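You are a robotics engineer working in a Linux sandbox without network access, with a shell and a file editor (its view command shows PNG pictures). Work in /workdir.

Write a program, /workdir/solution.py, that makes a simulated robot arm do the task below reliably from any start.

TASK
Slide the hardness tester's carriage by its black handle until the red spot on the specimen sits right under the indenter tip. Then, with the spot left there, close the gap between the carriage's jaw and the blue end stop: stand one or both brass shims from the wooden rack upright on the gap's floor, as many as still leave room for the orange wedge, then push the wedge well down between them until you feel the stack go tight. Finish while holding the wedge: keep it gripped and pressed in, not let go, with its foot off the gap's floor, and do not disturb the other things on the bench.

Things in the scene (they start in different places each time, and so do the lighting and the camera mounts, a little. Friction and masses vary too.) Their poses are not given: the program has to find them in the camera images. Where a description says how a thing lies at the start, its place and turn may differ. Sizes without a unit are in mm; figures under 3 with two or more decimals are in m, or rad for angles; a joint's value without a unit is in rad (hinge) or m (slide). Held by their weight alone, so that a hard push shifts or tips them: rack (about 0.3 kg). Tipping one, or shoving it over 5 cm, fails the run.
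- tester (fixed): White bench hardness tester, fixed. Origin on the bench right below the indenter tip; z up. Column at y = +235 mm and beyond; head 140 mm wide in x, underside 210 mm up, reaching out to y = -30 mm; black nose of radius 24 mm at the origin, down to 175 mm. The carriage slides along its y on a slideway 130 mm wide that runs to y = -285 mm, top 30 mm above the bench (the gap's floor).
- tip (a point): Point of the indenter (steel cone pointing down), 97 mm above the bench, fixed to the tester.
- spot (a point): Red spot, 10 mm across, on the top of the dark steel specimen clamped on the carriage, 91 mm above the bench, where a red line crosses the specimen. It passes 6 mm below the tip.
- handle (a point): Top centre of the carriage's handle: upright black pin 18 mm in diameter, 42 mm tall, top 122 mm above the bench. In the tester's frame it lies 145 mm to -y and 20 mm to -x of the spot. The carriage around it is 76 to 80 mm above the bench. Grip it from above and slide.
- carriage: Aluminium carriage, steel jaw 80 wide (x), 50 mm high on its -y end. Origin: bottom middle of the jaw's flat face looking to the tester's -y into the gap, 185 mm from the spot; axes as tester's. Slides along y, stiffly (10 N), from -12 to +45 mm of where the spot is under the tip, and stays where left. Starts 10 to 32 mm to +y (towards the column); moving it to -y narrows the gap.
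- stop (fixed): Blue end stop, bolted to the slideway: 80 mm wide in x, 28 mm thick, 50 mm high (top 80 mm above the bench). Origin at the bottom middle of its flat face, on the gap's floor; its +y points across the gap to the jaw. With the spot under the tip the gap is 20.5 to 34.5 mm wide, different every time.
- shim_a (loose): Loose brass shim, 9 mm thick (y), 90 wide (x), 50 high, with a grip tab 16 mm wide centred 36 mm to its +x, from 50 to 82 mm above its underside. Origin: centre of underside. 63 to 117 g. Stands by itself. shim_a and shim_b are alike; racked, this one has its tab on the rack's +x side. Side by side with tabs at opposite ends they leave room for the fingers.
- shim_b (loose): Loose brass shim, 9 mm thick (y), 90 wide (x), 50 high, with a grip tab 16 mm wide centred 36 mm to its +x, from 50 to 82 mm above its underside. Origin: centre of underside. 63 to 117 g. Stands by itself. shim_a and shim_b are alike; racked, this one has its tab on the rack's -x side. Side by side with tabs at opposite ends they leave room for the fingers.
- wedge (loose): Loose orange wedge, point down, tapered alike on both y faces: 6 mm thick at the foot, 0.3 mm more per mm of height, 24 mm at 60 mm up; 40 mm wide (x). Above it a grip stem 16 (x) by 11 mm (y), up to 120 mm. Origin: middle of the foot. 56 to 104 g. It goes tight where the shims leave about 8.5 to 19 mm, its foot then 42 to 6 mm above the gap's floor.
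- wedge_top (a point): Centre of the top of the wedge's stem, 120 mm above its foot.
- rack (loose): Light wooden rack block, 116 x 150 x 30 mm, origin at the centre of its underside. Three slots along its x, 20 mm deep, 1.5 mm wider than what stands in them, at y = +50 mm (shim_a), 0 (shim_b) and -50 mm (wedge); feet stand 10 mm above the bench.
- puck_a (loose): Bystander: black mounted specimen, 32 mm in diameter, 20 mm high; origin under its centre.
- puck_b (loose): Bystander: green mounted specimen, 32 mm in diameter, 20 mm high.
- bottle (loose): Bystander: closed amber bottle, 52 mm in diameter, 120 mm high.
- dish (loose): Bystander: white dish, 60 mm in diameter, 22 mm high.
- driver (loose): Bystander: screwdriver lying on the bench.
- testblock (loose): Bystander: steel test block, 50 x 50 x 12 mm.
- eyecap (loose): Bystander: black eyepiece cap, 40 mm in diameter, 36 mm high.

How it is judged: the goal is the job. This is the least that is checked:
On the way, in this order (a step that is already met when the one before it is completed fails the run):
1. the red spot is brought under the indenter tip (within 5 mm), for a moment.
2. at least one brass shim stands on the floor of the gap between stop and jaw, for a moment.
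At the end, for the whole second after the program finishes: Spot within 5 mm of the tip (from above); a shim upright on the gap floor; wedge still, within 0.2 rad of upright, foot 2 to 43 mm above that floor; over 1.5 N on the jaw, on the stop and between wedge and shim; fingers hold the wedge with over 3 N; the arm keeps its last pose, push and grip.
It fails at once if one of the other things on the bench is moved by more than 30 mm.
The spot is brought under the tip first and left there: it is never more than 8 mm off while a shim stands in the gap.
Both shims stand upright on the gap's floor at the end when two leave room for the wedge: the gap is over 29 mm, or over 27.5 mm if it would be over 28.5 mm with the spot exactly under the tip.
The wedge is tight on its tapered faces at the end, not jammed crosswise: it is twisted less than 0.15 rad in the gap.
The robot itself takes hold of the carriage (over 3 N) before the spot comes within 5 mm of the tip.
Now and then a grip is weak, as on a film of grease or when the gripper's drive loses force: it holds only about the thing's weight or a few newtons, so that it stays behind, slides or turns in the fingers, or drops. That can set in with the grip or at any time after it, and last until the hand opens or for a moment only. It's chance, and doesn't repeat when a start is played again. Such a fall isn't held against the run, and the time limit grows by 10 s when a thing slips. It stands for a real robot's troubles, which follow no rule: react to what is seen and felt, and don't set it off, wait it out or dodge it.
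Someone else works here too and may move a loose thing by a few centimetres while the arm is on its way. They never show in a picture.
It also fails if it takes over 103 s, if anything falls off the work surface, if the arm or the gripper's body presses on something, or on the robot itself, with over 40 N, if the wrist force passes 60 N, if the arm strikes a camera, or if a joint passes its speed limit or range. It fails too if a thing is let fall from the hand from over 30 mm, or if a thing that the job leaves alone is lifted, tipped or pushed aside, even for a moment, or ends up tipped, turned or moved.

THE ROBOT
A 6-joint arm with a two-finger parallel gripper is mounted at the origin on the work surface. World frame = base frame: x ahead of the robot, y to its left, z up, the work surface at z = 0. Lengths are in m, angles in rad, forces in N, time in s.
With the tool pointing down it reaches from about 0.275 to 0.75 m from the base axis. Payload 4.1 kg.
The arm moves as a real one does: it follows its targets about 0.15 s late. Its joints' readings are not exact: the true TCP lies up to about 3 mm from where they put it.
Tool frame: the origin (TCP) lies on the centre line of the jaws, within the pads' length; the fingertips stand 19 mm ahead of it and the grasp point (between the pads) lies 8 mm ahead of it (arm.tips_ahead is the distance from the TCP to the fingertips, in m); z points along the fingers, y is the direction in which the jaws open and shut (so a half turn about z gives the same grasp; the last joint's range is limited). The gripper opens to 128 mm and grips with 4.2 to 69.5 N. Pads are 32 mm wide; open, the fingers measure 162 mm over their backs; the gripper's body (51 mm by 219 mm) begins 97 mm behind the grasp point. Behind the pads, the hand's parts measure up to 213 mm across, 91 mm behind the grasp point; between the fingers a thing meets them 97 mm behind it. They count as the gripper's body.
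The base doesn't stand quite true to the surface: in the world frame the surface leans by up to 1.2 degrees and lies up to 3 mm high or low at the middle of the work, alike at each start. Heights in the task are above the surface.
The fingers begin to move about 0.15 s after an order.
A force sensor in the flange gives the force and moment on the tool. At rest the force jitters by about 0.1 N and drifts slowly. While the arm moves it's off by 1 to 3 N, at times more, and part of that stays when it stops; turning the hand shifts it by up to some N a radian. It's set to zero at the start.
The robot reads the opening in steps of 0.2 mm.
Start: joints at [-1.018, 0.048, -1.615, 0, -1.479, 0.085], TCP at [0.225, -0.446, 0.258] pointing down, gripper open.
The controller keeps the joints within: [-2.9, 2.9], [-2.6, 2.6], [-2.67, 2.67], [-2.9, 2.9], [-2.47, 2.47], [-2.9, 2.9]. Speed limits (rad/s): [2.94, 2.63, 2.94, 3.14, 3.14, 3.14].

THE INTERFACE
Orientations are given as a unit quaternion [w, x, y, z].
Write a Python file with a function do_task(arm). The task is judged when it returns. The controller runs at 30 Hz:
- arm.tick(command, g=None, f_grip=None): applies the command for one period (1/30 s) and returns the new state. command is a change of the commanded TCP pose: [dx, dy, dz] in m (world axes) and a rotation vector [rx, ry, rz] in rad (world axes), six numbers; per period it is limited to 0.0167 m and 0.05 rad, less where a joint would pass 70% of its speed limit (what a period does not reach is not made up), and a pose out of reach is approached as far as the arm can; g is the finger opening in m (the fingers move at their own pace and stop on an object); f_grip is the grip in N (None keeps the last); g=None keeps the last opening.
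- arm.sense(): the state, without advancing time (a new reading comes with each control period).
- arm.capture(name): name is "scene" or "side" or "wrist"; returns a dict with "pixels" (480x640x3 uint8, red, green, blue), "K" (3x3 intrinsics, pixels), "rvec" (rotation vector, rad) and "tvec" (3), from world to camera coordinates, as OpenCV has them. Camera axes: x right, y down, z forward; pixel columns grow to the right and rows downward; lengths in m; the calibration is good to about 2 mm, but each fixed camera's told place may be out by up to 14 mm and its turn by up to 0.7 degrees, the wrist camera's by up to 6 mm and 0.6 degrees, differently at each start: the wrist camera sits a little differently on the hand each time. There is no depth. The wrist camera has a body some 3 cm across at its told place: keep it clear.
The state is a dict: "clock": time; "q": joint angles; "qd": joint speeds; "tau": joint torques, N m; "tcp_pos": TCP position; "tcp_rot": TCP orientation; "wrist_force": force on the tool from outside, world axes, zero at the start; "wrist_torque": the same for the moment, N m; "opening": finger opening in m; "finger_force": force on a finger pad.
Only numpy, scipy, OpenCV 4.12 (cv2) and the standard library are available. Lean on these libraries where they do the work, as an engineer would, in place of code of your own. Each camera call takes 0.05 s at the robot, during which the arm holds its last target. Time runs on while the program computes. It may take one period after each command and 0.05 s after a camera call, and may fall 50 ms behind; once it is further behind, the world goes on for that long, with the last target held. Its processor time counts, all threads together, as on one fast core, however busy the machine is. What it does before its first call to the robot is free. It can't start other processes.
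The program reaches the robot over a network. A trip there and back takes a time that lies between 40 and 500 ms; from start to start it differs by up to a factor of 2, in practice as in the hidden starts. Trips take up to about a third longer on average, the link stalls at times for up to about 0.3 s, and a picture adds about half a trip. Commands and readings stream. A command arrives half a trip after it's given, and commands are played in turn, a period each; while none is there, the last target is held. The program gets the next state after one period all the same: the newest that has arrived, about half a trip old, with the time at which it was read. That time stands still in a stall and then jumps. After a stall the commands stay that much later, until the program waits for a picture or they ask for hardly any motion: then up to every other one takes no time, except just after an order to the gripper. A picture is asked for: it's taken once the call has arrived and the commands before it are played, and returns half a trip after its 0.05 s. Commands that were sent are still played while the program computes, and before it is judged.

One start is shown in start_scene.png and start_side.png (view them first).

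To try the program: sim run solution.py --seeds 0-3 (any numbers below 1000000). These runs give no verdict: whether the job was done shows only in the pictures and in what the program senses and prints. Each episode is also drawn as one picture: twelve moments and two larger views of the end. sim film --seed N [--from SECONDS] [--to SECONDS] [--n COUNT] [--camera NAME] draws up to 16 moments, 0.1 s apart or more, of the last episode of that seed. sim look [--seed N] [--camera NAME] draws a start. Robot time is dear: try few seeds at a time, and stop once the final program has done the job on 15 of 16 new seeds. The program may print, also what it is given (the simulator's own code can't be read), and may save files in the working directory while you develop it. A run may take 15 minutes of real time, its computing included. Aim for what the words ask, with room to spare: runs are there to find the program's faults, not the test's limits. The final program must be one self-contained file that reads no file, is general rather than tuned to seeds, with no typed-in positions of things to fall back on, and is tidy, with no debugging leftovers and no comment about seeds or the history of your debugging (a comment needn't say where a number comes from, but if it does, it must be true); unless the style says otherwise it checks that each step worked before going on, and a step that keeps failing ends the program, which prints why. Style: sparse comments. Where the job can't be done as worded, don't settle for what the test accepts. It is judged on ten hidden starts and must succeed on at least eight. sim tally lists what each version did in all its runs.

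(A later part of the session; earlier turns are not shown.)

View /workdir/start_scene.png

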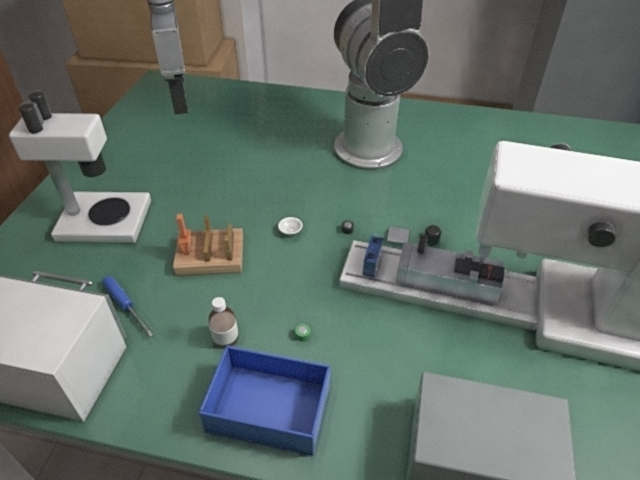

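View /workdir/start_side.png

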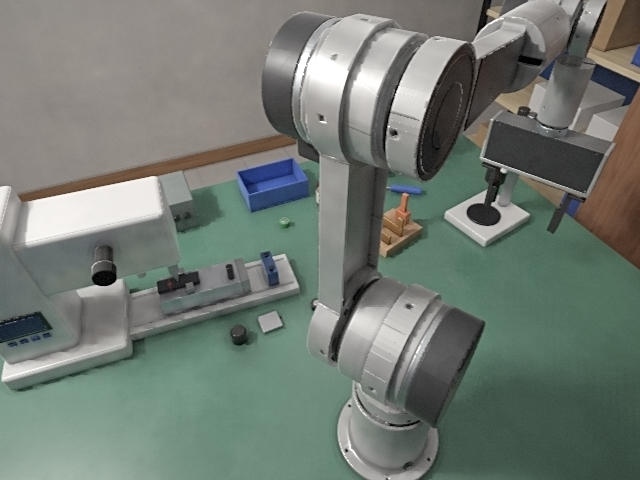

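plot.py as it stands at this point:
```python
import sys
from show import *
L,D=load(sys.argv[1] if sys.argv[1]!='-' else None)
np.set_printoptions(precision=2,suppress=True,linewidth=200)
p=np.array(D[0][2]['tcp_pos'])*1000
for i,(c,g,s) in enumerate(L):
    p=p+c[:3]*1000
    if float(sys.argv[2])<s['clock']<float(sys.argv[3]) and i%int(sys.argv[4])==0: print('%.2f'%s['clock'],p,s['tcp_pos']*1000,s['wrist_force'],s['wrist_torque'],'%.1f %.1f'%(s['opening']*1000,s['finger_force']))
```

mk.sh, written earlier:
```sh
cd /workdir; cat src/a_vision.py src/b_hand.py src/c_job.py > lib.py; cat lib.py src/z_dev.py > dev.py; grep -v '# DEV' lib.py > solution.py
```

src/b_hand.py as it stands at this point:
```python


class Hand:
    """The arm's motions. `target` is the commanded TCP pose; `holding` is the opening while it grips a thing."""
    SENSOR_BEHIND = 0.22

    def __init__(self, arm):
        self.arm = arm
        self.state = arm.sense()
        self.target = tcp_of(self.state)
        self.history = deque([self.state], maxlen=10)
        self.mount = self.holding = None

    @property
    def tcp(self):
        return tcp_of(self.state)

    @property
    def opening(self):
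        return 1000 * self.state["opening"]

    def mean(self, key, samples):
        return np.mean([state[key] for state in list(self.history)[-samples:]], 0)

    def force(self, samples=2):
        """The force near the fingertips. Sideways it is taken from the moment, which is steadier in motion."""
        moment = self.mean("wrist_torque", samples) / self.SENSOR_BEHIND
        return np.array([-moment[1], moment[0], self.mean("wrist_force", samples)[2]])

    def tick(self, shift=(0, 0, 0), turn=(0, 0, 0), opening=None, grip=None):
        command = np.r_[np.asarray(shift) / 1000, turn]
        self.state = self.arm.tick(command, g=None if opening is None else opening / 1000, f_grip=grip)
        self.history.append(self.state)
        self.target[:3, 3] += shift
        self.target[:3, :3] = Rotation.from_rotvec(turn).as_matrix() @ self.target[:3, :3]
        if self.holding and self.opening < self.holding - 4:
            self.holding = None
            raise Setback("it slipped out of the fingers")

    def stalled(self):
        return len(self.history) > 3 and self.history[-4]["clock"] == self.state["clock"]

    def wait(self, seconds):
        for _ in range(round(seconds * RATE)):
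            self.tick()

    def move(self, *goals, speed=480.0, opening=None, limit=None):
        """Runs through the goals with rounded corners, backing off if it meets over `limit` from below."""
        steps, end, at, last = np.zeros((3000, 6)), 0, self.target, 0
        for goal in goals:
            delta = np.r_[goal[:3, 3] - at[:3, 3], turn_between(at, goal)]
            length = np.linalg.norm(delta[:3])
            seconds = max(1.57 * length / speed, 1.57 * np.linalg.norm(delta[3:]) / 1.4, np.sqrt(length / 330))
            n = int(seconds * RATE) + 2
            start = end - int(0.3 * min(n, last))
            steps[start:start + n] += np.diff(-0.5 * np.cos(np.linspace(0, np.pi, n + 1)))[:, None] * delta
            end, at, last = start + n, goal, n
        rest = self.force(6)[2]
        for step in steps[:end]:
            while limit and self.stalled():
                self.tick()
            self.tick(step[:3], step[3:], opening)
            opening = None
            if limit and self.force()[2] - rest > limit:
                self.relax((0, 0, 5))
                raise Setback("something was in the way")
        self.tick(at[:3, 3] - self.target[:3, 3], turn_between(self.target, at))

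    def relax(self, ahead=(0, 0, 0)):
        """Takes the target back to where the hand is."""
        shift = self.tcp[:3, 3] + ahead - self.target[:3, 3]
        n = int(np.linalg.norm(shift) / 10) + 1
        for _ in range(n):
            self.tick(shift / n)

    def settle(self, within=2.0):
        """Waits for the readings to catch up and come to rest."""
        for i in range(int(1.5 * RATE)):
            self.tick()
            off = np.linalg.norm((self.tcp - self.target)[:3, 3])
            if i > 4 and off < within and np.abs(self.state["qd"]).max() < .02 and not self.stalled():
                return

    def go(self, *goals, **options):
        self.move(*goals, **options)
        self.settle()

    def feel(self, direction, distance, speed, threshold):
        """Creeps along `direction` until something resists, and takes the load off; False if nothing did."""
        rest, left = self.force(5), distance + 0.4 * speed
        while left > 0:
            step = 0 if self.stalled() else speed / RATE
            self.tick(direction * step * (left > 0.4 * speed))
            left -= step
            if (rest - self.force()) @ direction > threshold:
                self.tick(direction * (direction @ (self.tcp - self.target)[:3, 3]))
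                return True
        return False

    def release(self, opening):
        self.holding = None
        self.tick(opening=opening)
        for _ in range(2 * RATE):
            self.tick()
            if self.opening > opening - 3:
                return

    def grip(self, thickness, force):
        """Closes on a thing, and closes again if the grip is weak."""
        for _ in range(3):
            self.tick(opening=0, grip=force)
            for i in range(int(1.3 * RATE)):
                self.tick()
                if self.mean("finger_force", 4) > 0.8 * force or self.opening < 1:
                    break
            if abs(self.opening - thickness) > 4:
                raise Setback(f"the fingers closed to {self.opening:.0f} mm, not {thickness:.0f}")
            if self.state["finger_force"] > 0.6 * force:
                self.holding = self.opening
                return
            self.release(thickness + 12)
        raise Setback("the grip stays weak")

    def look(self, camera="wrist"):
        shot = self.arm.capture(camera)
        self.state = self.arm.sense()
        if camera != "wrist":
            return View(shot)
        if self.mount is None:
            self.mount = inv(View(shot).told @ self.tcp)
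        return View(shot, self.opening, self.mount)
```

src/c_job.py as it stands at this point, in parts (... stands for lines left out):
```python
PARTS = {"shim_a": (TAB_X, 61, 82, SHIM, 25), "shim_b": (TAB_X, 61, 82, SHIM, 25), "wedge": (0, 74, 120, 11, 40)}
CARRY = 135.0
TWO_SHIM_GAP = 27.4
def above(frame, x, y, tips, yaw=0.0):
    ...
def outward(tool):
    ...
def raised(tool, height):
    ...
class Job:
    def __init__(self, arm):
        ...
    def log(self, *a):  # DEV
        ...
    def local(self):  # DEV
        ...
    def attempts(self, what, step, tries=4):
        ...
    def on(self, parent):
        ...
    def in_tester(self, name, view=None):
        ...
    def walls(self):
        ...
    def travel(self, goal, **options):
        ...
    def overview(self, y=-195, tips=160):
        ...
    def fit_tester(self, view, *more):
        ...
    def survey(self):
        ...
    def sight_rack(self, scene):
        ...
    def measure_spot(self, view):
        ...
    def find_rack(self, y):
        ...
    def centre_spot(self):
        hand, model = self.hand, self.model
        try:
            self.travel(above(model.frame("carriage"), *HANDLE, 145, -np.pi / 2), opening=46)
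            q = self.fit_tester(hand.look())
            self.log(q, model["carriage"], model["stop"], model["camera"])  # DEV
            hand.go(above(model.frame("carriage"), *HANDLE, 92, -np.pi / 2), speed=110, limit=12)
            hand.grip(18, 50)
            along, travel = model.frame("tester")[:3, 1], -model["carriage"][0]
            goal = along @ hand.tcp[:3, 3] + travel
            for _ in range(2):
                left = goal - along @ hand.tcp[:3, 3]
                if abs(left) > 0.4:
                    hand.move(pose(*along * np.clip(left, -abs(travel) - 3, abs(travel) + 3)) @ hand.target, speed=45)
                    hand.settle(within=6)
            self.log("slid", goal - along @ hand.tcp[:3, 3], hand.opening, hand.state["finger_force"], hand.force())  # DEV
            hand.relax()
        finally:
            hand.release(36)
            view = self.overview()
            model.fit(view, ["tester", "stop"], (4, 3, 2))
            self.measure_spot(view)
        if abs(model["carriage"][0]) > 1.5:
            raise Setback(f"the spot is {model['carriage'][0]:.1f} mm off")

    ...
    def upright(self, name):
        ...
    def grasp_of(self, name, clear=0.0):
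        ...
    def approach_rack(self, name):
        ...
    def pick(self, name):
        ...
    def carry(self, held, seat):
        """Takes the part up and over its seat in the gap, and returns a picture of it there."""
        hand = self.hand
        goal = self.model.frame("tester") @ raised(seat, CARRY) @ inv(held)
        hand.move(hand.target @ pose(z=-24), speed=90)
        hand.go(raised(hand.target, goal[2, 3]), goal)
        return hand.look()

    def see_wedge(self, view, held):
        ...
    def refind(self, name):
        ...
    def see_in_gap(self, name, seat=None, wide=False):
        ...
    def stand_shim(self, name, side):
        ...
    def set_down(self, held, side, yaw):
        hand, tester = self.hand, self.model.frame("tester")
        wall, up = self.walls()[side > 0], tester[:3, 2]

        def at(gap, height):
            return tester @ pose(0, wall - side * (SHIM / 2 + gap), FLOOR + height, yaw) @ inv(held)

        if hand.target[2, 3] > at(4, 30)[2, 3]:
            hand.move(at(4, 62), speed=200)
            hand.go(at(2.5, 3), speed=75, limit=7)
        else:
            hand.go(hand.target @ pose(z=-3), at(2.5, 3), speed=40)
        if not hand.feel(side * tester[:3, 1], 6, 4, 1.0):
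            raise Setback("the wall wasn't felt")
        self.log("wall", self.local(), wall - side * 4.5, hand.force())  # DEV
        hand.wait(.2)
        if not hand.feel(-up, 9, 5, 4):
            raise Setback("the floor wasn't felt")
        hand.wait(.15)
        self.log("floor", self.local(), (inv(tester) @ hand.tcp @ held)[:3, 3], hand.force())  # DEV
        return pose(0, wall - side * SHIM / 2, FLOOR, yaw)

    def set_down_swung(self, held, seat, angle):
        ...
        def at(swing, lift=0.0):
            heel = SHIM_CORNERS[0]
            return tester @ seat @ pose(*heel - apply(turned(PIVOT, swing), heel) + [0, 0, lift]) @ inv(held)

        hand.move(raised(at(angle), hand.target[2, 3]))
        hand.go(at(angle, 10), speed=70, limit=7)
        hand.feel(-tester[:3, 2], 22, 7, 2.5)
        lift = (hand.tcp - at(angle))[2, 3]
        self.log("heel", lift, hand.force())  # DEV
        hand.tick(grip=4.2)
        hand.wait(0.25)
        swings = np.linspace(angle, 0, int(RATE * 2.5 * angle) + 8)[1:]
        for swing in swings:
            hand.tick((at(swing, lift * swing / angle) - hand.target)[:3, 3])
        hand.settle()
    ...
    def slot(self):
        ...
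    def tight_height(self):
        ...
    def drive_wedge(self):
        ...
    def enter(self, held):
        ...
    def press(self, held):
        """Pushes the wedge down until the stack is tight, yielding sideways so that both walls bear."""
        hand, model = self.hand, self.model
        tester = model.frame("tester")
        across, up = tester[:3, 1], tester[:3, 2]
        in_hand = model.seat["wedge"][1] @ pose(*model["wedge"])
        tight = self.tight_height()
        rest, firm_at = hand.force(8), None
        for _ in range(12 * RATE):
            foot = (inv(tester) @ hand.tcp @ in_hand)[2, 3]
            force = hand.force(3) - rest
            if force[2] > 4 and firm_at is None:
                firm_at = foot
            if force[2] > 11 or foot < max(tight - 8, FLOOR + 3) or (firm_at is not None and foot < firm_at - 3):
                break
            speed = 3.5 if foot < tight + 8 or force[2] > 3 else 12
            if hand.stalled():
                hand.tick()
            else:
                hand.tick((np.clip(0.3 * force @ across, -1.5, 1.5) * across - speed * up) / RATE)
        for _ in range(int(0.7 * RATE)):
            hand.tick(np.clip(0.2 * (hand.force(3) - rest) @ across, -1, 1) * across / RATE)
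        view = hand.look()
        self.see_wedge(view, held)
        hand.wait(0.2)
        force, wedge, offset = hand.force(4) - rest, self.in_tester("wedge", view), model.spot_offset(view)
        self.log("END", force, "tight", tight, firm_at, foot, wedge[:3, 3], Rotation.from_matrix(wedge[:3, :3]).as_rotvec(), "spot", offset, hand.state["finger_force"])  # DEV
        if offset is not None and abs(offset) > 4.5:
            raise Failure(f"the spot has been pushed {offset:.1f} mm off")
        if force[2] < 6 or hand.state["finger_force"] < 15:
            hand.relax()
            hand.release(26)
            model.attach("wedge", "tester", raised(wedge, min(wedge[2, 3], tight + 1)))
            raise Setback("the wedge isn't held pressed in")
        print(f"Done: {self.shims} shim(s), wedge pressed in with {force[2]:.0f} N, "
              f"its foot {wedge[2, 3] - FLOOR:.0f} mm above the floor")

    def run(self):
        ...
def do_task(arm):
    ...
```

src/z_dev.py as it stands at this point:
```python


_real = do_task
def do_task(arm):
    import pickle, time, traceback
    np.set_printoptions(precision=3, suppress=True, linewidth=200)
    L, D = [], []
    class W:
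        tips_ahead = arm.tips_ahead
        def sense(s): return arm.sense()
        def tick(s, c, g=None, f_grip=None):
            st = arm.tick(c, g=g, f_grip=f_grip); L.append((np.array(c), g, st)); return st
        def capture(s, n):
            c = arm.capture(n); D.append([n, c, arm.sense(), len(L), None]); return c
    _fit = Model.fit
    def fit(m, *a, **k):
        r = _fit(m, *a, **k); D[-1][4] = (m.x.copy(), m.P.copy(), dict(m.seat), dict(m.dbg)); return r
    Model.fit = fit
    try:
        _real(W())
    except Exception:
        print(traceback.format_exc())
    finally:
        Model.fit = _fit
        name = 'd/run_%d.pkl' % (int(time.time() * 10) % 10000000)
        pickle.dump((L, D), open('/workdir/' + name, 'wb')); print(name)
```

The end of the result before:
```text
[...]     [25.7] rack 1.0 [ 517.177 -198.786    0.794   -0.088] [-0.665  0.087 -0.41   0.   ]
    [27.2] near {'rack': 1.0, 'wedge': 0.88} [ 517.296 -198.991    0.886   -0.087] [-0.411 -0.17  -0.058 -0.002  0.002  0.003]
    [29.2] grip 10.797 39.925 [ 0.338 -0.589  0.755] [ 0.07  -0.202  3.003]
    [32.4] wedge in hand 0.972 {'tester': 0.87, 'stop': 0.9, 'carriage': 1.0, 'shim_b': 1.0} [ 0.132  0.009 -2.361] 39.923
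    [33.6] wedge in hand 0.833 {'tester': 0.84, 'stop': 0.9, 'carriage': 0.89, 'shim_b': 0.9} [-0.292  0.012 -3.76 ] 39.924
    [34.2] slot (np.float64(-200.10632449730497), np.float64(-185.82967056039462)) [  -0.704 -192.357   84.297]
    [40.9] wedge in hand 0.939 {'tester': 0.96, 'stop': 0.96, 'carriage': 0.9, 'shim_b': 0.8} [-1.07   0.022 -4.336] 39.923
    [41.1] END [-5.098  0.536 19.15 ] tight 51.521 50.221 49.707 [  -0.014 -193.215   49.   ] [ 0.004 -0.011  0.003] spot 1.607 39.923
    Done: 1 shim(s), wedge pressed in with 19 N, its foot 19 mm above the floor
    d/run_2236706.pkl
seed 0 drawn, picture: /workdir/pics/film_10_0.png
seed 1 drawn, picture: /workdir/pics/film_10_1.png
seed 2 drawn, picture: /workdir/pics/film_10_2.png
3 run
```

```bash
cd /workdir; python3 plot.py d/run_2237258.pkl 43.3 45.2 2; echo; python3 plot.py d/run_2237258.pkl 49.7 51.4 2; sim film --seed 1 --from 43.5 --to 52 --camera wrist
```

View /workdir/pics/film_10_1.png

```text
43.35 [ 560.67 -290.4   104.68] [ 561.03 -290.89  105.38] [1.14 3.41 0.25] [ 0.04 -0.02  0.05] 34.0 0.0
43.42 [ 560.67 -290.4   104.68] [ 561.05 -290.89  105.39] [1.28 3.45 0.16] [ 0.02 -0.    0.07] 29.5 0.0
43.48 [ 560.67 -290.4   104.68] [ 561.04 -290.9   105.38] [1.45 3.36 0.42] [ 0.03 -0.01  0.04] 17.8 0.0
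43.55 [ 560.67 -290.4   104.68] [ 561.02 -290.94  105.36] [1.2  3.29 0.22] [-0.05  0.01  0.07] 10.8 40.0
43.62 [ 560.67 -290.4   104.68] [ 560.98 -290.95  105.34] [1.42 3.26 0.98] [-0.02 -0.02  0.05] 10.8 40.0
43.68 [ 560.67 -290.4   104.98] [ 560.99 -290.94  105.35] [1.77 4.12 0.29] [ 0.21 -0.08  0.07] 10.8 40.0
43.75 [ 560.68 -290.37  107.29] [ 560.97 -290.93  105.31] [1.67 3.53 0.43] [ 0.16 -0.06  0.07] 11.0 7.6
43.81 [ 560.71 -290.33  111.47] [ 560.92 -290.92  105.29] [1.96 3.53 0.5 ] [ 0.13 -0.05  0.05] 11.0 6.5
43.88 [ 560.74 -290.29  116.67] [ 560.93 -290.91  105.28] [1.77 3.4  0.6 ] [ 0.14 -0.03  0.07] 11.0 6.4
43.95 [ 560.78 -290.24  121.88] [ 560.29 -290.66  105.74] [ 1.92  2.59 -1.03] [ 0.   -0.02  0.05] 11.0 6.4
44.02 [ 560.8  -290.2   126.06] [ 559.47 -290.33  107.93] [ 1.36  3.12 -0.96] [0.01 0.01 0.05] 11.0 6.4
44.08 [ 560.82 -290.18  128.37] [ 559.52 -290.34  111.75] [ 1.75  2.12 -0.83] [ 0.05 -0.03  0.07] 11.0 6.4
44.15 [ 560.82 -290.17  128.67] [ 560.38 -290.72  118.37] [ 2.    4.02 -1.14] [ 0.24 -0.03  0.07] 11.0 6.4
44.22 [ 560.82 -290.17  131.63] [ 561.4  -291.17  124.39] [ 1.74  3.55 -0.63] [ 0.34 -0.08  0.07] 11.0 6.4
44.28 [ 560.82 -290.17  140.13] [ 562.22 -291.5   128.81] [ 1.77  4.41 -1.27] [ 0.37 -0.06  0.08] 11.0 6.4
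44.35 [ 560.82 -290.17  153.16] [ 562.28 -291.54  130.83] [ 1.8   4.11 -0.7 ] [ 0.36 -0.1   0.06] 11.0 6.4
44.42 [ 560.82 -290.17  169.14] [ 560.96 -290.98  131.8 ] [ 1.79  4.15 -1.3 ] [ 0.28 -0.1   0.07] 11.0 6.4
44.48 [ 560.82 -290.17  186.15] [ 559.   -290.16  135.09] [ 1.85  2.63 -2.94] [ 0.11 -0.01  0.04] 11.0 6.4
44.55 [ 560.82 -290.17  202.13] [ 557.99 -289.78  143.59] [ 2.37  2.88 -2.35] [ 0.04 -0.    0.06] 11.0 6.4
44.62 [ 560.66 -289.62  215.16] [ 558.39 -289.98  157.35] [ 2.25  3.38 -1.05] [0.03 0.   0.06] 5.9 0.0
44.67 [ 560.66 -289.62  215.16] [ 559.38 -290.42  172.3 ] [ 1.1   2.63 -2.37] [ 0.05 -0.02  0.06] 1.6 0.0
44.75 [ 560.66 -289.62  215.16] [ 560.83 -291.06  192.42] [ 2.18  2.97 -0.93] [0.04 0.   0.06] 0.5 0.0
44.82 [ 560.66 -289.62  215.16] [ 562.47 -291.75  207.99] [2.59 2.38 1.82] [0.05 0.02 0.05] 0.5 0.0
44.88 [ 560.66 -289.62  215.16] [ 564.1  -292.31  217.02] [2.69 1.87 2.83] [-0.   -0.07  0.05] 1.3 0.0
44.94 [ 560.66 -289.62  215.16] [ 563.63 -291.93  218.78] [2.44 2.78 1.58] [ 0.01 -0.04  0.07] 9.0 0.0
45.02 [ 560.66 -289.62  215.16] [ 561.4  -290.8   216.64] [ 1.97  2.66 -0.14] [ 0.03 -0.01  0.05] 23.1 0.0
45.08 [ 560.66 -289.62  215.16] [ 559.78 -289.91  214.17] [ 0.57  3.42 -0.78] [0.05 0.02 0.06] 28.4 0.0
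45.15 [ 558.63 -289.13  213.19] [ 559.22 -289.56  212.96] [ 1.24  2.52 -0.  ] [0.04 0.01 0.04] 29.6 0.0

49.76 [ 560.25 -290.65  104.41] [ 560.6  -291.1   105.09] [2.14 3.55 1.32] [ 0.3  -0.11  0.07] 10.8 40.0
49.82 [ 560.25 -290.65  104.41] [ 560.61 -291.09  105.1 ] [2.01 3.66 1.51] [ 0.31 -0.13  0.07] 10.8 40.0
49.89 [ 560.26 -290.64  105.59] [ 560.6  -291.1   105.08] [2.22 3.79 1.05] [ 0.4  -0.12  0.07] 11.0 12.6
49.96 [ 560.28 -290.61  108.92] [ 560.56 -291.08  105.05] [1.85 3.6  0.67] [ 0.28 -0.1   0.06] 11.0 4.2
50.02 [ 560.31 -290.57  113.73] [ 560.51 -291.06  104.99] [1.98 3.49 0.5 ] [ 0.26 -0.1   0.07] 11.0 3.9
50.09 [ 560.34 -290.51  119.07] [ 560.34 -291.    105.06] [ 2.7   3.29 -0.34] [ 0.2  -0.14  0.07] 11.0 3.9
50.14 [ 560.37 -290.47  123.89] [ 559.66 -290.72  105.77] [ 1.97  3.26 -0.16] [ 0.13 -0.07  0.06] 11.0 3.9
50.23 [ 560.39 -290.44  127.22] [ 559.02 -290.46  109.58] [ 2.07  2.61 -0.84] [ 0.05 -0.01  0.06] 11.0 3.9
50.29 [ 560.4  -290.42  128.4 ] [ 559.51 -290.68  114.98] [ 0.32  4.52 -0.52] [ 0.24 -0.02  0.07] 11.0 3.9
50.36 [ 560.4  -290.42  129.15] [ 560.52 -291.11  121.18] [ 1.72  3.15 -0.04] [ 0.26 -0.08  0.06] 11.0 3.9
50.42 [ 560.4  -290.42  134.98] [ 561.5  -291.53  126.58] [1.6  3.46 0.55] [ 0.26 -0.05  0.05] 11.2 3.9
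50.49 [ 560.4  -290.42  145.94] [ 562.03 -291.77  129.83] [2.31 3.37 1.3 ] [ 0.23 -0.08  0.05] 11.2 3.9
50.56 [ 560.4  -290.42  160.71] [ 561.43 -291.52  131.01] [2.5  3.25 0.55] [ 0.21 -0.13  0.06] 11.2 3.9
50.62 [ 560.4  -290.42  177.51] [ 559.57 -290.75  132.69] [ 2.58  3.12 -1.37] [ 0.19 -0.07  0.03] 11.0 3.9
50.69 [ 560.4  -290.42  194.3 ] [ 557.89 -290.04  138.34] [ 1.97  3.4  -2.43] [ 0.1  -0.01  0.07] 11.0 3.9
50.76 [ 560.4  -290.42  209.07] [ 557.64 -289.97  149.66] [ 1.8   2.5  -3.09] [0.06 0.   0.06] 10.8 3.8
50.83 [ 560.23 -289.87  215.13] [ 558.5  -290.37  165.48] [ 2.63  3.9  -0.47] [ 0.04 -0.01  0.08] 3.1 0.0
50.88 [ 560.23 -289.87  215.13] [ 559.6  -290.85  181.13] [2.37 3.84 1.17] [ 0.04 -0.02  0.05] 0.9 0.0
50.96 [ 560.23 -289.87  215.13] [ 561.09 -291.55  200.63] [2.18 4.08 2.4 ] [0.03 0.01 0.06] 0.5 0.0
51.02 [ 560.23 -289.87  215.13] [ 563.05 -292.32  213.42] [1.34 2.92 2.76] [ 0.01 -0.03  0.04] 0.5 0.0
51.09 [ 560.23 -289.87  215.13] [ 563.66 -292.43  218.6 ] [2.91 3.46 1.5 ] [ 0.01 -0.05  0.08] 5.1 0.0
51.15 [ 560.23 -289.87  215.13] [ 562.28 -291.7   218.12] [0.99 2.82 0.38] [ 0.01 -0.    0.06] 15.2 0.0
51.23 [ 560.23 -289.87  215.13] [ 560.03 -290.6   215.31] [ 1.71  3.37 -0.63] [0.03 0.01 0.07] 26.5 0.0
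51.29 [ 559.73 -289.74  214.63] [ 558.89 -290.03  213.36] [ 1.86  3.81 -0.52] [ 0.03 -0.02  0.04] 29.1 0.0
51.35 [ 555.85 -288.78  210.82] [ 558.75 -289.91  212.84] [1.55 2.85 0.12] [ 0.02 -0.    0.06] 29.8 0.0
picture: /workdir/pics/part_1_1.png
```

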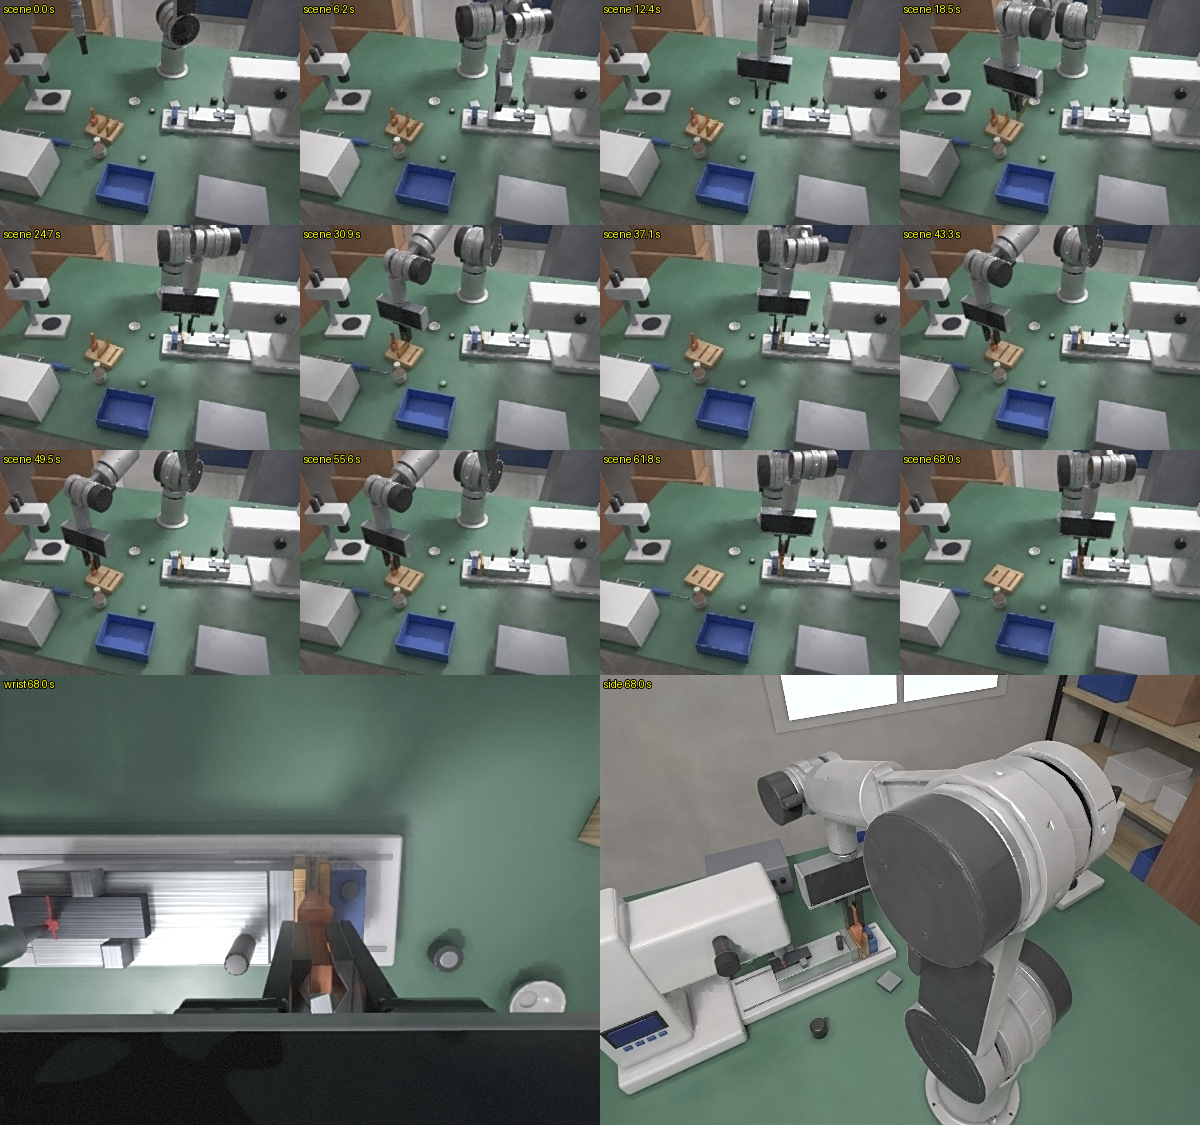

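```bash
cd /workdir; python3 - <<'E'
s=open('src/b_hand.py').read()
s=s.replace("        self.mount = self.holding = None\n","        self.mount = self.holding = self.squeeze = None\n")
s=s.replace('''    def stalled(self):''','''    def weak(self):
        return self.mean("finger_force", 2) < 0.6 * self.squeeze

    def stalled(self):''')
s=s.replace("opening=None, limit=None):","opening=None, limit=None, until=None):")
s=s.replace('''            opening = None
''','''            opening = None
            if until and until():
                return
''')
s=s.replace('''def feel(self, direction, distance, speed, threshold):''','''def feel(self, direction, distance, speed, threshold, rest=None):''')
s=s.replace("rest, left = self.force(5), distance + 0.4 * speed","rest, left = self.force(5) if rest is None else rest, distance + 0.4 * speed")
s=s.replace('''        for _ in range(3):
            self.tick(opening=0''','''        self.squeeze = force
        for _ in range(3):
            self.tick(opening=0''').replace('if self.state["finger_force"] > 0.6 * force:','if not self.weak():')
open('src/b_hand.py','w').write(s)
s=open('src/c_job.py').read()
s=s.replace('''        hand.move(hand.target @ pose(z=-24), speed=90)
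''','''        start = hand.target.copy()
        hand.move(start @ pose(z=-24), speed=70, until=hand.weak)
        if hand.weak():
            hand.go(start, speed=60)
            raise Setback("the grip went weak")
''')
s=s.replace('''        if not hand.feel(side * tester[:3, 1], 6, 4, 1.0):''','''        rest = hand.force(5)
        if not hand.feel(side * tester[:3, 1], 6, 3.5, 1.0):''').replace("hand.feel(-up, 9, 5, 4)","hand.feel(-up, 9, 4.5, 6, rest)").replace("        hand.wait(.2)\n        if not hand.feel(-up","        if not hand.feel(-up")
s=s.replace('hand.state["finger_force"] < 15','hand.weak()')
s=s.replace('''speed=45)
                    hand.settle''','''speed=45,
                              until=hand.weak)
                    hand.settle''').replace("if abs(left) > 0.4:","if abs(left) > 0.4 and not hand.weak():")
open('src/c_job.py','w').write(s)
s=open('src/z_dev.py').read()
s=s.replace("        name = 'd/run","""        t0 = None; was = False
        for c, g, st in L:
            if g is not None: t0 = None; was = False; closing = g == 0
            f = st['finger_force']
            if t0 is None and f > 20 and closing: t0 = st['clock']; f0 = f
            if t0 is not None and (f < 16) != was:
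                was = not was; print('WEAK' if was else 'back', 'at %.1f, %.2f after grip, f=%.1f open=%.1f' % (st['clock'], st['clock'] - t0, f, st['opening'] * 1000))
        name = 'd/run""").replace("t0 = None; was = False\n        for","t0 = None; was = closing = False\n        for")
open('src/z_dev.py','w').write(s)
E
sh mk.sh; sim run dev.py --seeds 4-9 > o.txt; grep -vE "rough|\] \{|drawn" o.txt | sed 's/np.float64//g' | cut -c1-210
```

```text
seed 4: ran (6.98 s, 0.8 s of it while the program computed)
  peaks (forces smoothed over 0.04 s; joint_speed as a share of its limit): {'wrist_N': 1.07, 'joint_speed': 0.42}
  printed:
    3 s, finding the tester: the red spot isn't seen
    4 s, finding the tester: the red spot isn't seen
    6 s, finding the tester: the red spot isn't seen
    Giving up: finding the tester failed 3 times
    d/run_2237961.pkl
seed 5: ran (61.69 s, 1.12 s of it while the program computed)
  peaks (forces smoothed over 0.04 s; joint_speed as a share of its limit): {'wrist_N': 16.99, 'joint_speed': 0.47}
  printed:
    [8.2] slid -0.273 17.019 49.999 [-1.836 10.271  0.134]
    [11.4] gap [29.186]
    [13.3] rack 1.0 [ 600.384 -198.536    0.905    0.026] [ 0.06  15.853  0.905 -0.032]
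    [14.8] near {'rack': 0.97, 'shim_a': 0.82} [ 600.596 -199.238    1.005    0.03 ] [-0.049  0.328 -0.002  0.002  0.    -0.   ]
    [16.4] grip 8.784 24.995 [ 0.145 -0.38   0.409] [-0.043 -0.56  -1.225]
    [19.1] swing -0.015 {'tester': 0.77, 'stop': 1.0, 'carriage': 0.89} 24.996
    [22.1] wall [  36.475 -190.248  113.911] -190.169 [-0.55  -2.26  -0.646]
    [23.1] floor [  36.711 -190.536  111.478] [   0.727 -190.509   31.008] [-3.454 -0.737 12.549]
    [25.1] in gap shim_a 0.882 {'tester': 0.79, 'stop': 0.87, 'carriage': 0.88, 'shim_a': 0.78} [   0.    -190.169   30.   ] [ 0.209 -1.014 -0.004 -0.003 -0.004  0.001] ((-214.47001594138717), (-185.95048747662
    [25.1] slack [0.496 0.616]
    [27.2] rack 1.0 [ 600.425 -198.558    0.963    0.026] [-0.131  0.692 -0.13  -0.003]
    [28.7] near {'rack': 1.0, 'shim_b': 0.95} [ 600.571 -198.716    1.3      0.026] [ 0.082 -0.147 -0.024  0.002 -0.005  0.   ]
    [30.2] grip 8.784 24.977 [ 0.299 -0.447  0.597] [-0.541 -0.583  0.411]
    [32.9] swing 0.015 {'tester': 0.92, 'stop': 1.0, 'carriage': 0.79, 'shim_a': 1.0} 24.976
    [35.8] wall [ -35.503 -209.71   113.969] -210.021 [-0.724  1.618 -0.749]
    [36.6] floor [ -34.92  -209.844  112.465] [   1.    -209.788   31.962] [-2.961  3.096 17.266]
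    [38.4] in gap shim_b 0.755 {'tester': 0.81, 'stop': 1.0, 'carriage': 0.86, 'shim_a': 0.78, 'shim_b': 0.98} [   0.    -210.021   30.   ] [-0.201  0.248 -0.013  0.001  0.003  0.   ] ((-214.49898257729964), (-
    [38.4] slack [-0.095 -0.121]
    [40.4] rack 1.0 [ 600.359 -198.755    0.988    0.027] [-0.177 -0.055 -0.32   0.001]
    [41.8] near {'rack': 1.0, 'wedge': 0.81} [ 600.531 -198.906    1.296    0.029] [-0.348 -0.309 -0.069  0.004  0.003 -0.005]
    [43.9] grip 10.797 39.893 [ 0.383 -0.507  0.673] [-0.102 -0.542  0.992]
    45 s, driving the wedge: the grip went weak
    [46.2] rack 1.0 [ 600.264 -198.808    0.84     0.028] [-0.267  0.098 -0.456 -0.001]
    [47.7] near {'rack': 1.0, 'wedge': 0.89} [ 600.516 -199.05     1.19     0.03 ] [-1.371 -0.776 -1.957 -0.003  0.001  0.003]
    [49.7] grip 10.797 39.939 [ 0.351 -0.439  0.671] [-0.127  0.967  1.23 ]
    [52.6] wedge in hand 0.967 {'tester': 0.87, 'stop': 0.83, 'carriage': 0.75, 'shim_a': 0.9, 'shim_b': 0.89} [0.232 0.082 0.068] 39.944
    [53.7] wedge in hand 0.867 {'tester': 0.85, 'stop': 0.94, 'carriage': 0.88, 'shim_a': 0.83, 'shim_b': 1.0} [0.501 0.043 0.678] 39.942
    [54.5] slot ((-205.5783328753248), (-195.87816805946872)) [   0.215 -200.288   84.831]
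    [60.0] wedge in hand 0.867 {'tester': 0.93, 'stop': 0.89, 'carriage': 0.79, 'shim_a': 0.73, 'shim_b': 0.94} [0.341 0.06  0.778] 39.943
    [60.3] END [-3.311  0.485 17.73 ] tight 65.925 65.861 65.381 [   0.424 -200.371   65.306] [ 0.    -0.008  0.003] spot 0.952 39.943
    Done: 2 shim(s), wedge pressed in with 18 N, its foot 35 mm above the floor
    d/run_2238428.pkl
seed 6: ran (59.39 s, 0.97 s of it while the program computed)
  peaks (forces smoothed over 0.04 s; joint_speed as a share of its limit): {'wrist_N': 21.42, 'joint_speed': 0.47}
  printed:
    [9.7] slid -0.077 17.019 49.997 [ 0.172 10.128  1.637]
    [13.2] gap [25.287]
    [15.2] rack 1.0 [ 469.021 -274.086    0.654    0.005] [-18.183   3.689   0.654   0.014]
    [16.7] near {'rack': 1.0, 'shim_b': 0.59} [ 469.236 -274.096    0.862    0.004] [ 0.579  0.031 -0.035  0.001 -0.002  0.001]
    [18.5] grip 8.784 24.991 [ 0.147 -0.431  0.468] [-0.621 -0.174  0.001]
    20 s, placing shim_b: the grip went weak
    [21.1] rack 1.0 [ 469.078 -274.012    0.622    0.005] [-0.158  0.083 -0.24   0.001]
    [22.4] near {'rack': 1.0, 'shim_b': 0.68} [ 469.181 -274.1      0.577    0.004] [ 0.956  0.123 -1.669  0.007 -0.009 -0.002]
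    [24.1] grip 8.784 24.953 [ 0.325 -0.457  0.602] [-0.291  1.236 -0.421]
    [27.2] swing -0.015 {'tester': 0.88, 'stop': 1.0, 'carriage': 0.87} 24.96
    [30.3] wall [ -35.457 -206.441  114.025] -206.186 [-1.193  4.109 -1.229]
    [31.8] floor [ -34.971 -206.481  110.182] [   0.899 -206.397   29.663] [-3.958  6.812 13.749]
    [33.8] in gap shim_b 0.687 {'tester': 0.89, 'stop': 1.0, 'carriage': 0.98, 'shim_b': 0.86} [   0.    -206.186   30.   ] [-0.931  0.014 -0.007  0.002  0.004  0.   ] ((-210.66770740796287), (-185.664462138510
    [33.8] slack [0.206 0.11 ]
    [36.0] rack 1.0 [ 468.856 -274.489    0.507    0.01 ] [-0.29  -0.392 -0.22   0.006]
    [37.5] near {'rack': 1.0, 'wedge': 0.86} [ 469.022 -274.707    0.729    0.01 ] [-0.604  0.069 -0.003 -0.004  0.    -0.002]
    [39.6] grip 10.797 39.986 [ 0.327 -0.587  0.658] [-0.649 -0.541  1.225]
    [42.8] wedge in hand 0.889 {'tester': 0.86, 'stop': 0.95, 'carriage': 1.0, 'shim_b': 0.63} [ 0.534 -0.039  0.487] 34.057
    [44.2] wedge in hand 0.917 {'tester': 0.85, 'stop': 1.0, 'carriage': 1.0, 'shim_b': 0.85} [ 1.098 -0.081  0.005] 34.058
    [44.9] slot ((-201.40399623347588), (-185.6706603868244)) [  -1.751 -193.376   83.264]
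    [53.3] wedge in hand 0.941 {'tester': 1.0, 'stop': 0.92, 'carriage': 0.97, 'shim_b': 0.81} [ 1.227 -0.126  9.32 ] 34.057
    [53.6] END [-0.13  -3.423  4.302] tight 46.753 None 38.63 [  -0.109 -193.733   46.622] [-0.001 -0.017 -0.004] spot 0.229 34.057
    54 s, driving the wedge: the wedge isn't held pressed in
    [55.8] grip 10.797 39.987 [ 0.26  -0.418  0.519] [ 0.534  0.784 -1.09 ]
    [57.6] wedge in hand 0.944 {'tester': 1.0, 'stop': 0.92, 'carriage': 1.0, 'shim_b': 0.9} [1.171 0.098 1.963] 39.986
    [57.9] END [-4.126  0.206 18.238] tight 46.701 46.419 46.071 [   0.222 -193.802   47.81 ] [-0.001 -0.009 -0.004] spot 0.281 39.986
    Done: 1 shim(s), wedge pressed in with 18 N, its foot 18 mm above the floor
    WEAK at 18.6, 0.19 after grip, f=10.5 open=9.0
    d/run_2238474.pkl
seed 7: ran (6.99 s, 0.84 s of it while the program computed)
  peaks (forces smoothed over 0.04 s; joint_speed as a share of its limit): {'wrist_N': 3.33, 'joint_speed': 0.42}
  printed:
    3 s, finding the tester: the red spot isn't seen
    4 s, finding the tester: the red spot isn't seen
    6 s, finding the tester: the red spot isn't seen
    Giving up: finding the tester failed 3 times
    d/run_2237982.pkl
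seed 8: ran (55.17 s, 0.85 s of it while the program computed)
  peaks (forces smoothed over 0.04 s; joint_speed as a share of its limit): {'wrist_N': 17.13, 'joint_speed': 0.48}
  printed:
    [7.9] slid -0.485 17.019 49.997 [-1.41  10.238  2.333]
    [11.3] gap [28.866]
    [13.0] rack 1.0 [ 429.698 -329.767    0.53    -0.705] [-19.701  -3.702   0.53    0.037]
    [14.5] near {'rack': 1.0, 'shim_a': 0.75} [ 429.976 -330.349    0.707   -0.703] [-0.044  0.01  -0.004  0.003  0.003 -0.   ]
    [16.0] grip 8.784 24.983 [ 0.257 -0.439  0.594] [0.069 0.4   0.011]
    [18.9] swing -0.015 {'tester': 0.64, 'stop': 0.89, 'carriage': 0.95} 24.985
    [22.0] wall [  36.62  -189.753  114.086] -189.695 [ 0.094 -1.402  0.09 ]
    [22.9] floor [  36.845 -190.179  112.061] [   0.487 -190.189   31.414] [-3.024  0.38  10.339]
    [24.9] in gap shim_a 0.91 {'tester': 0.89, 'stop': 0.74, 'carriage': 0.9, 'shim_a': 0.8} [   0.    -189.695   30.   ] [-0.611  0.045 -0.001 -0.005 -0.003 -0.   ] ((-213.9643313903664), (-185.1856237606211))
    [24.9] slack [-0.266 -0.064]
    [26.9] rack 1.0 [ 429.555 -329.632    0.286   -0.705] [-0.395  0.696 -0.445 -0.002]
    [28.3] near {'rack': 1.0, 'shim_b': 0.82} [ 429.858 -329.864    0.333   -0.704] [-0.138  0.215 -0.025 -0.001 -0.002 -0.   ]
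    [29.8] grip 8.784 24.981 [ 0.271 -0.497  0.628] [-0.044 -0.094 -0.139]
    [32.5] swing 0.03 {'tester': 0.91, 'stop': 1.0, 'carriage': 1.0, 'shim_a': 0.97} 24.979
    [35.4] wall [ -35.256 -209.568  114.185] -209.471 [-0.979  5.113  0.897]
    [36.4] floor [ -34.971 -209.592  111.884] [   0.668 -209.518   31.332] [-5.27   6.997 15.082]
    [38.0] in gap shim_b 0.832 {'tester': 0.87, 'stop': 1.0, 'carriage': 1.0, 'shim_a': 0.82, 'shim_b': 0.94} [   0.    -209.471   30.   ] [ 0.505  0.23  -0.023  0.005  0.002  0.001] ((-213.95408879742453), (-1
    [38.0] slack [-0.069 -0.254]
    [40.0] rack 1.0 [ 429.458 -329.521    0.29    -0.705] [-0.397  0.313 -0.11  -0.   ]
    [41.4] near {'rack': 0.99, 'wedge': 0.74} [ 429.572 -329.778    0.428   -0.703] [-0.474  0.128 -0.026 -0.002  0.004  0.003]
    [43.4] grip 10.797 39.946 [ 0.288 -0.589  0.703] [-0.045 -0.255  0.789]
    [46.3] wedge in hand 0.879 {'tester': 0.88, 'stop': 0.85, 'carriage': 0.97, 'shim_a': 0.91, 'shim_b': 0.83} [0.599 0.079 4.438] 39.945
    [47.6] wedge in hand 0.944 {'tester': 0.82, 'stop': 0.9, 'carriage': 1.0, 'shim_a': 0.85, 'shim_b': 0.95} [-0.651 -0.019 -1.493] 39.944
    [48.1] slot ((-204.99056337389152), (-194.26584944023566)) [   0.108 -199.196   85.038]
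    [53.4] wedge in hand 0.882 {'tester': 0.98, 'stop': 0.95, 'carriage': 0.94, 'shim_a': 0.73, 'shim_b': 0.76} [-1.086 -0.051 -1.876] 39.941
    [53.8] END [-3.813  0.392 17.283] tight 64.498 63.084 62.476 [   0.329 -199.725   62.335] [0.002 0.004 0.   ] spot 0.972 39.942
    Done: 2 shim(s), wedge pressed in with 17 N, its foot 32 mm above the floor
    d/run_2238456.pkl
seed 9: ran (42.78 s, 0.97 s of it while the program computed)
  peaks (forces smoothed over 0.04 s; joint_speed as a share of its limit): {'wrist_N': 22.73, 'joint_speed': 0.46}
  printed:
    [8.7] slid -0.614 17.019 50.0 [-2.662 10.029  3.748]
    [12.0] gap [21.875]
    [13.8] rack 1.0 [ 477.642 -212.969    0.585   -0.549] [-6.085 -9.843  0.585 -0.007]
    [15.1] near {'rack': 1.0, 'shim_b': 0.73} [ 477.793 -213.006    0.636   -0.549] [ 0.348 -0.117 -0.028  0.002 -0.002  0.   ]
    [16.7] grip 8.784 24.995 [ 0.331 -0.452  0.642] [ 0.218  0.592 -0.08 ]
    [19.4] swing -0.015 {'tester': 0.9, 'stop': 1.0, 'carriage': 0.74} 24.995
    [22.4] wall [ -35.07  -202.023  114.312] -202.183 [-0.324  2.475 -0.749]
    [23.3] floor [ -34.805 -202.064  112.706] [   0.891 -201.977   32.162] [-6.226  4.858 20.639]
    [25.0] in gap shim_b 0.664 {'tester': 0.79, 'stop': 1.0, 'carriage': 0.86, 'shim_b': 0.94} [   0.    -202.183   30.   ] [-0.756  0.18  -0.004  0.003  0.003 -0.   ] ((-206.6735934250825), (-185.6697555516282
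    [25.0] slack [ 0.005 -0.105]
    [26.9] rack 1.0 [ 477.456 -212.726    0.64    -0.548] [-0.245  0.24  -0.186  0.002]
    [28.4] near {'rack': 0.97, 'wedge': 0.82} [ 477.45  -212.9      0.752   -0.547] [-0.4   -0.138 -0.013 -0.002  0.002  0.001]
    [30.5] grip 10.797 39.958 [ 0.307 -0.533  0.628] [-0.012 -0.36   0.359]
    [33.5] wedge in hand 0.917 {'tester': 0.81, 'stop': 0.9, 'carriage': 0.97, 'shim_b': 0.95} [-0.642  0.056 -2.247] 39.955
    [34.7] wedge in hand 0.943 {'tester': 0.83, 'stop': 1.0, 'carriage': 0.96, 'shim_b': 1.0} [-0.249 -0.04  -2.787] 39.956
    [35.3] slot ((-197.73029279874322), (-185.8373149845346)) [  -1.906 -191.698   83.298]
    [41.0] wedge in hand 0.971 {'tester': 0.8, 'stop': 0.95, 'carriage': 0.77, 'shim_b': 1.0} [-1.006 -0.034 -3.089] 39.955
    [41.3] END [-4.576 -0.195 18.643] tight 60.372 59.412 58.855 [  -0.262 -191.957   58.505] [0.003 0.004 0.002] spot 1.507 39.955
    Done: 1 shim(s), wedge pressed in with 19 N, its foot 29 mm above the floor
    d/run_2238346.pkl
6 run
```

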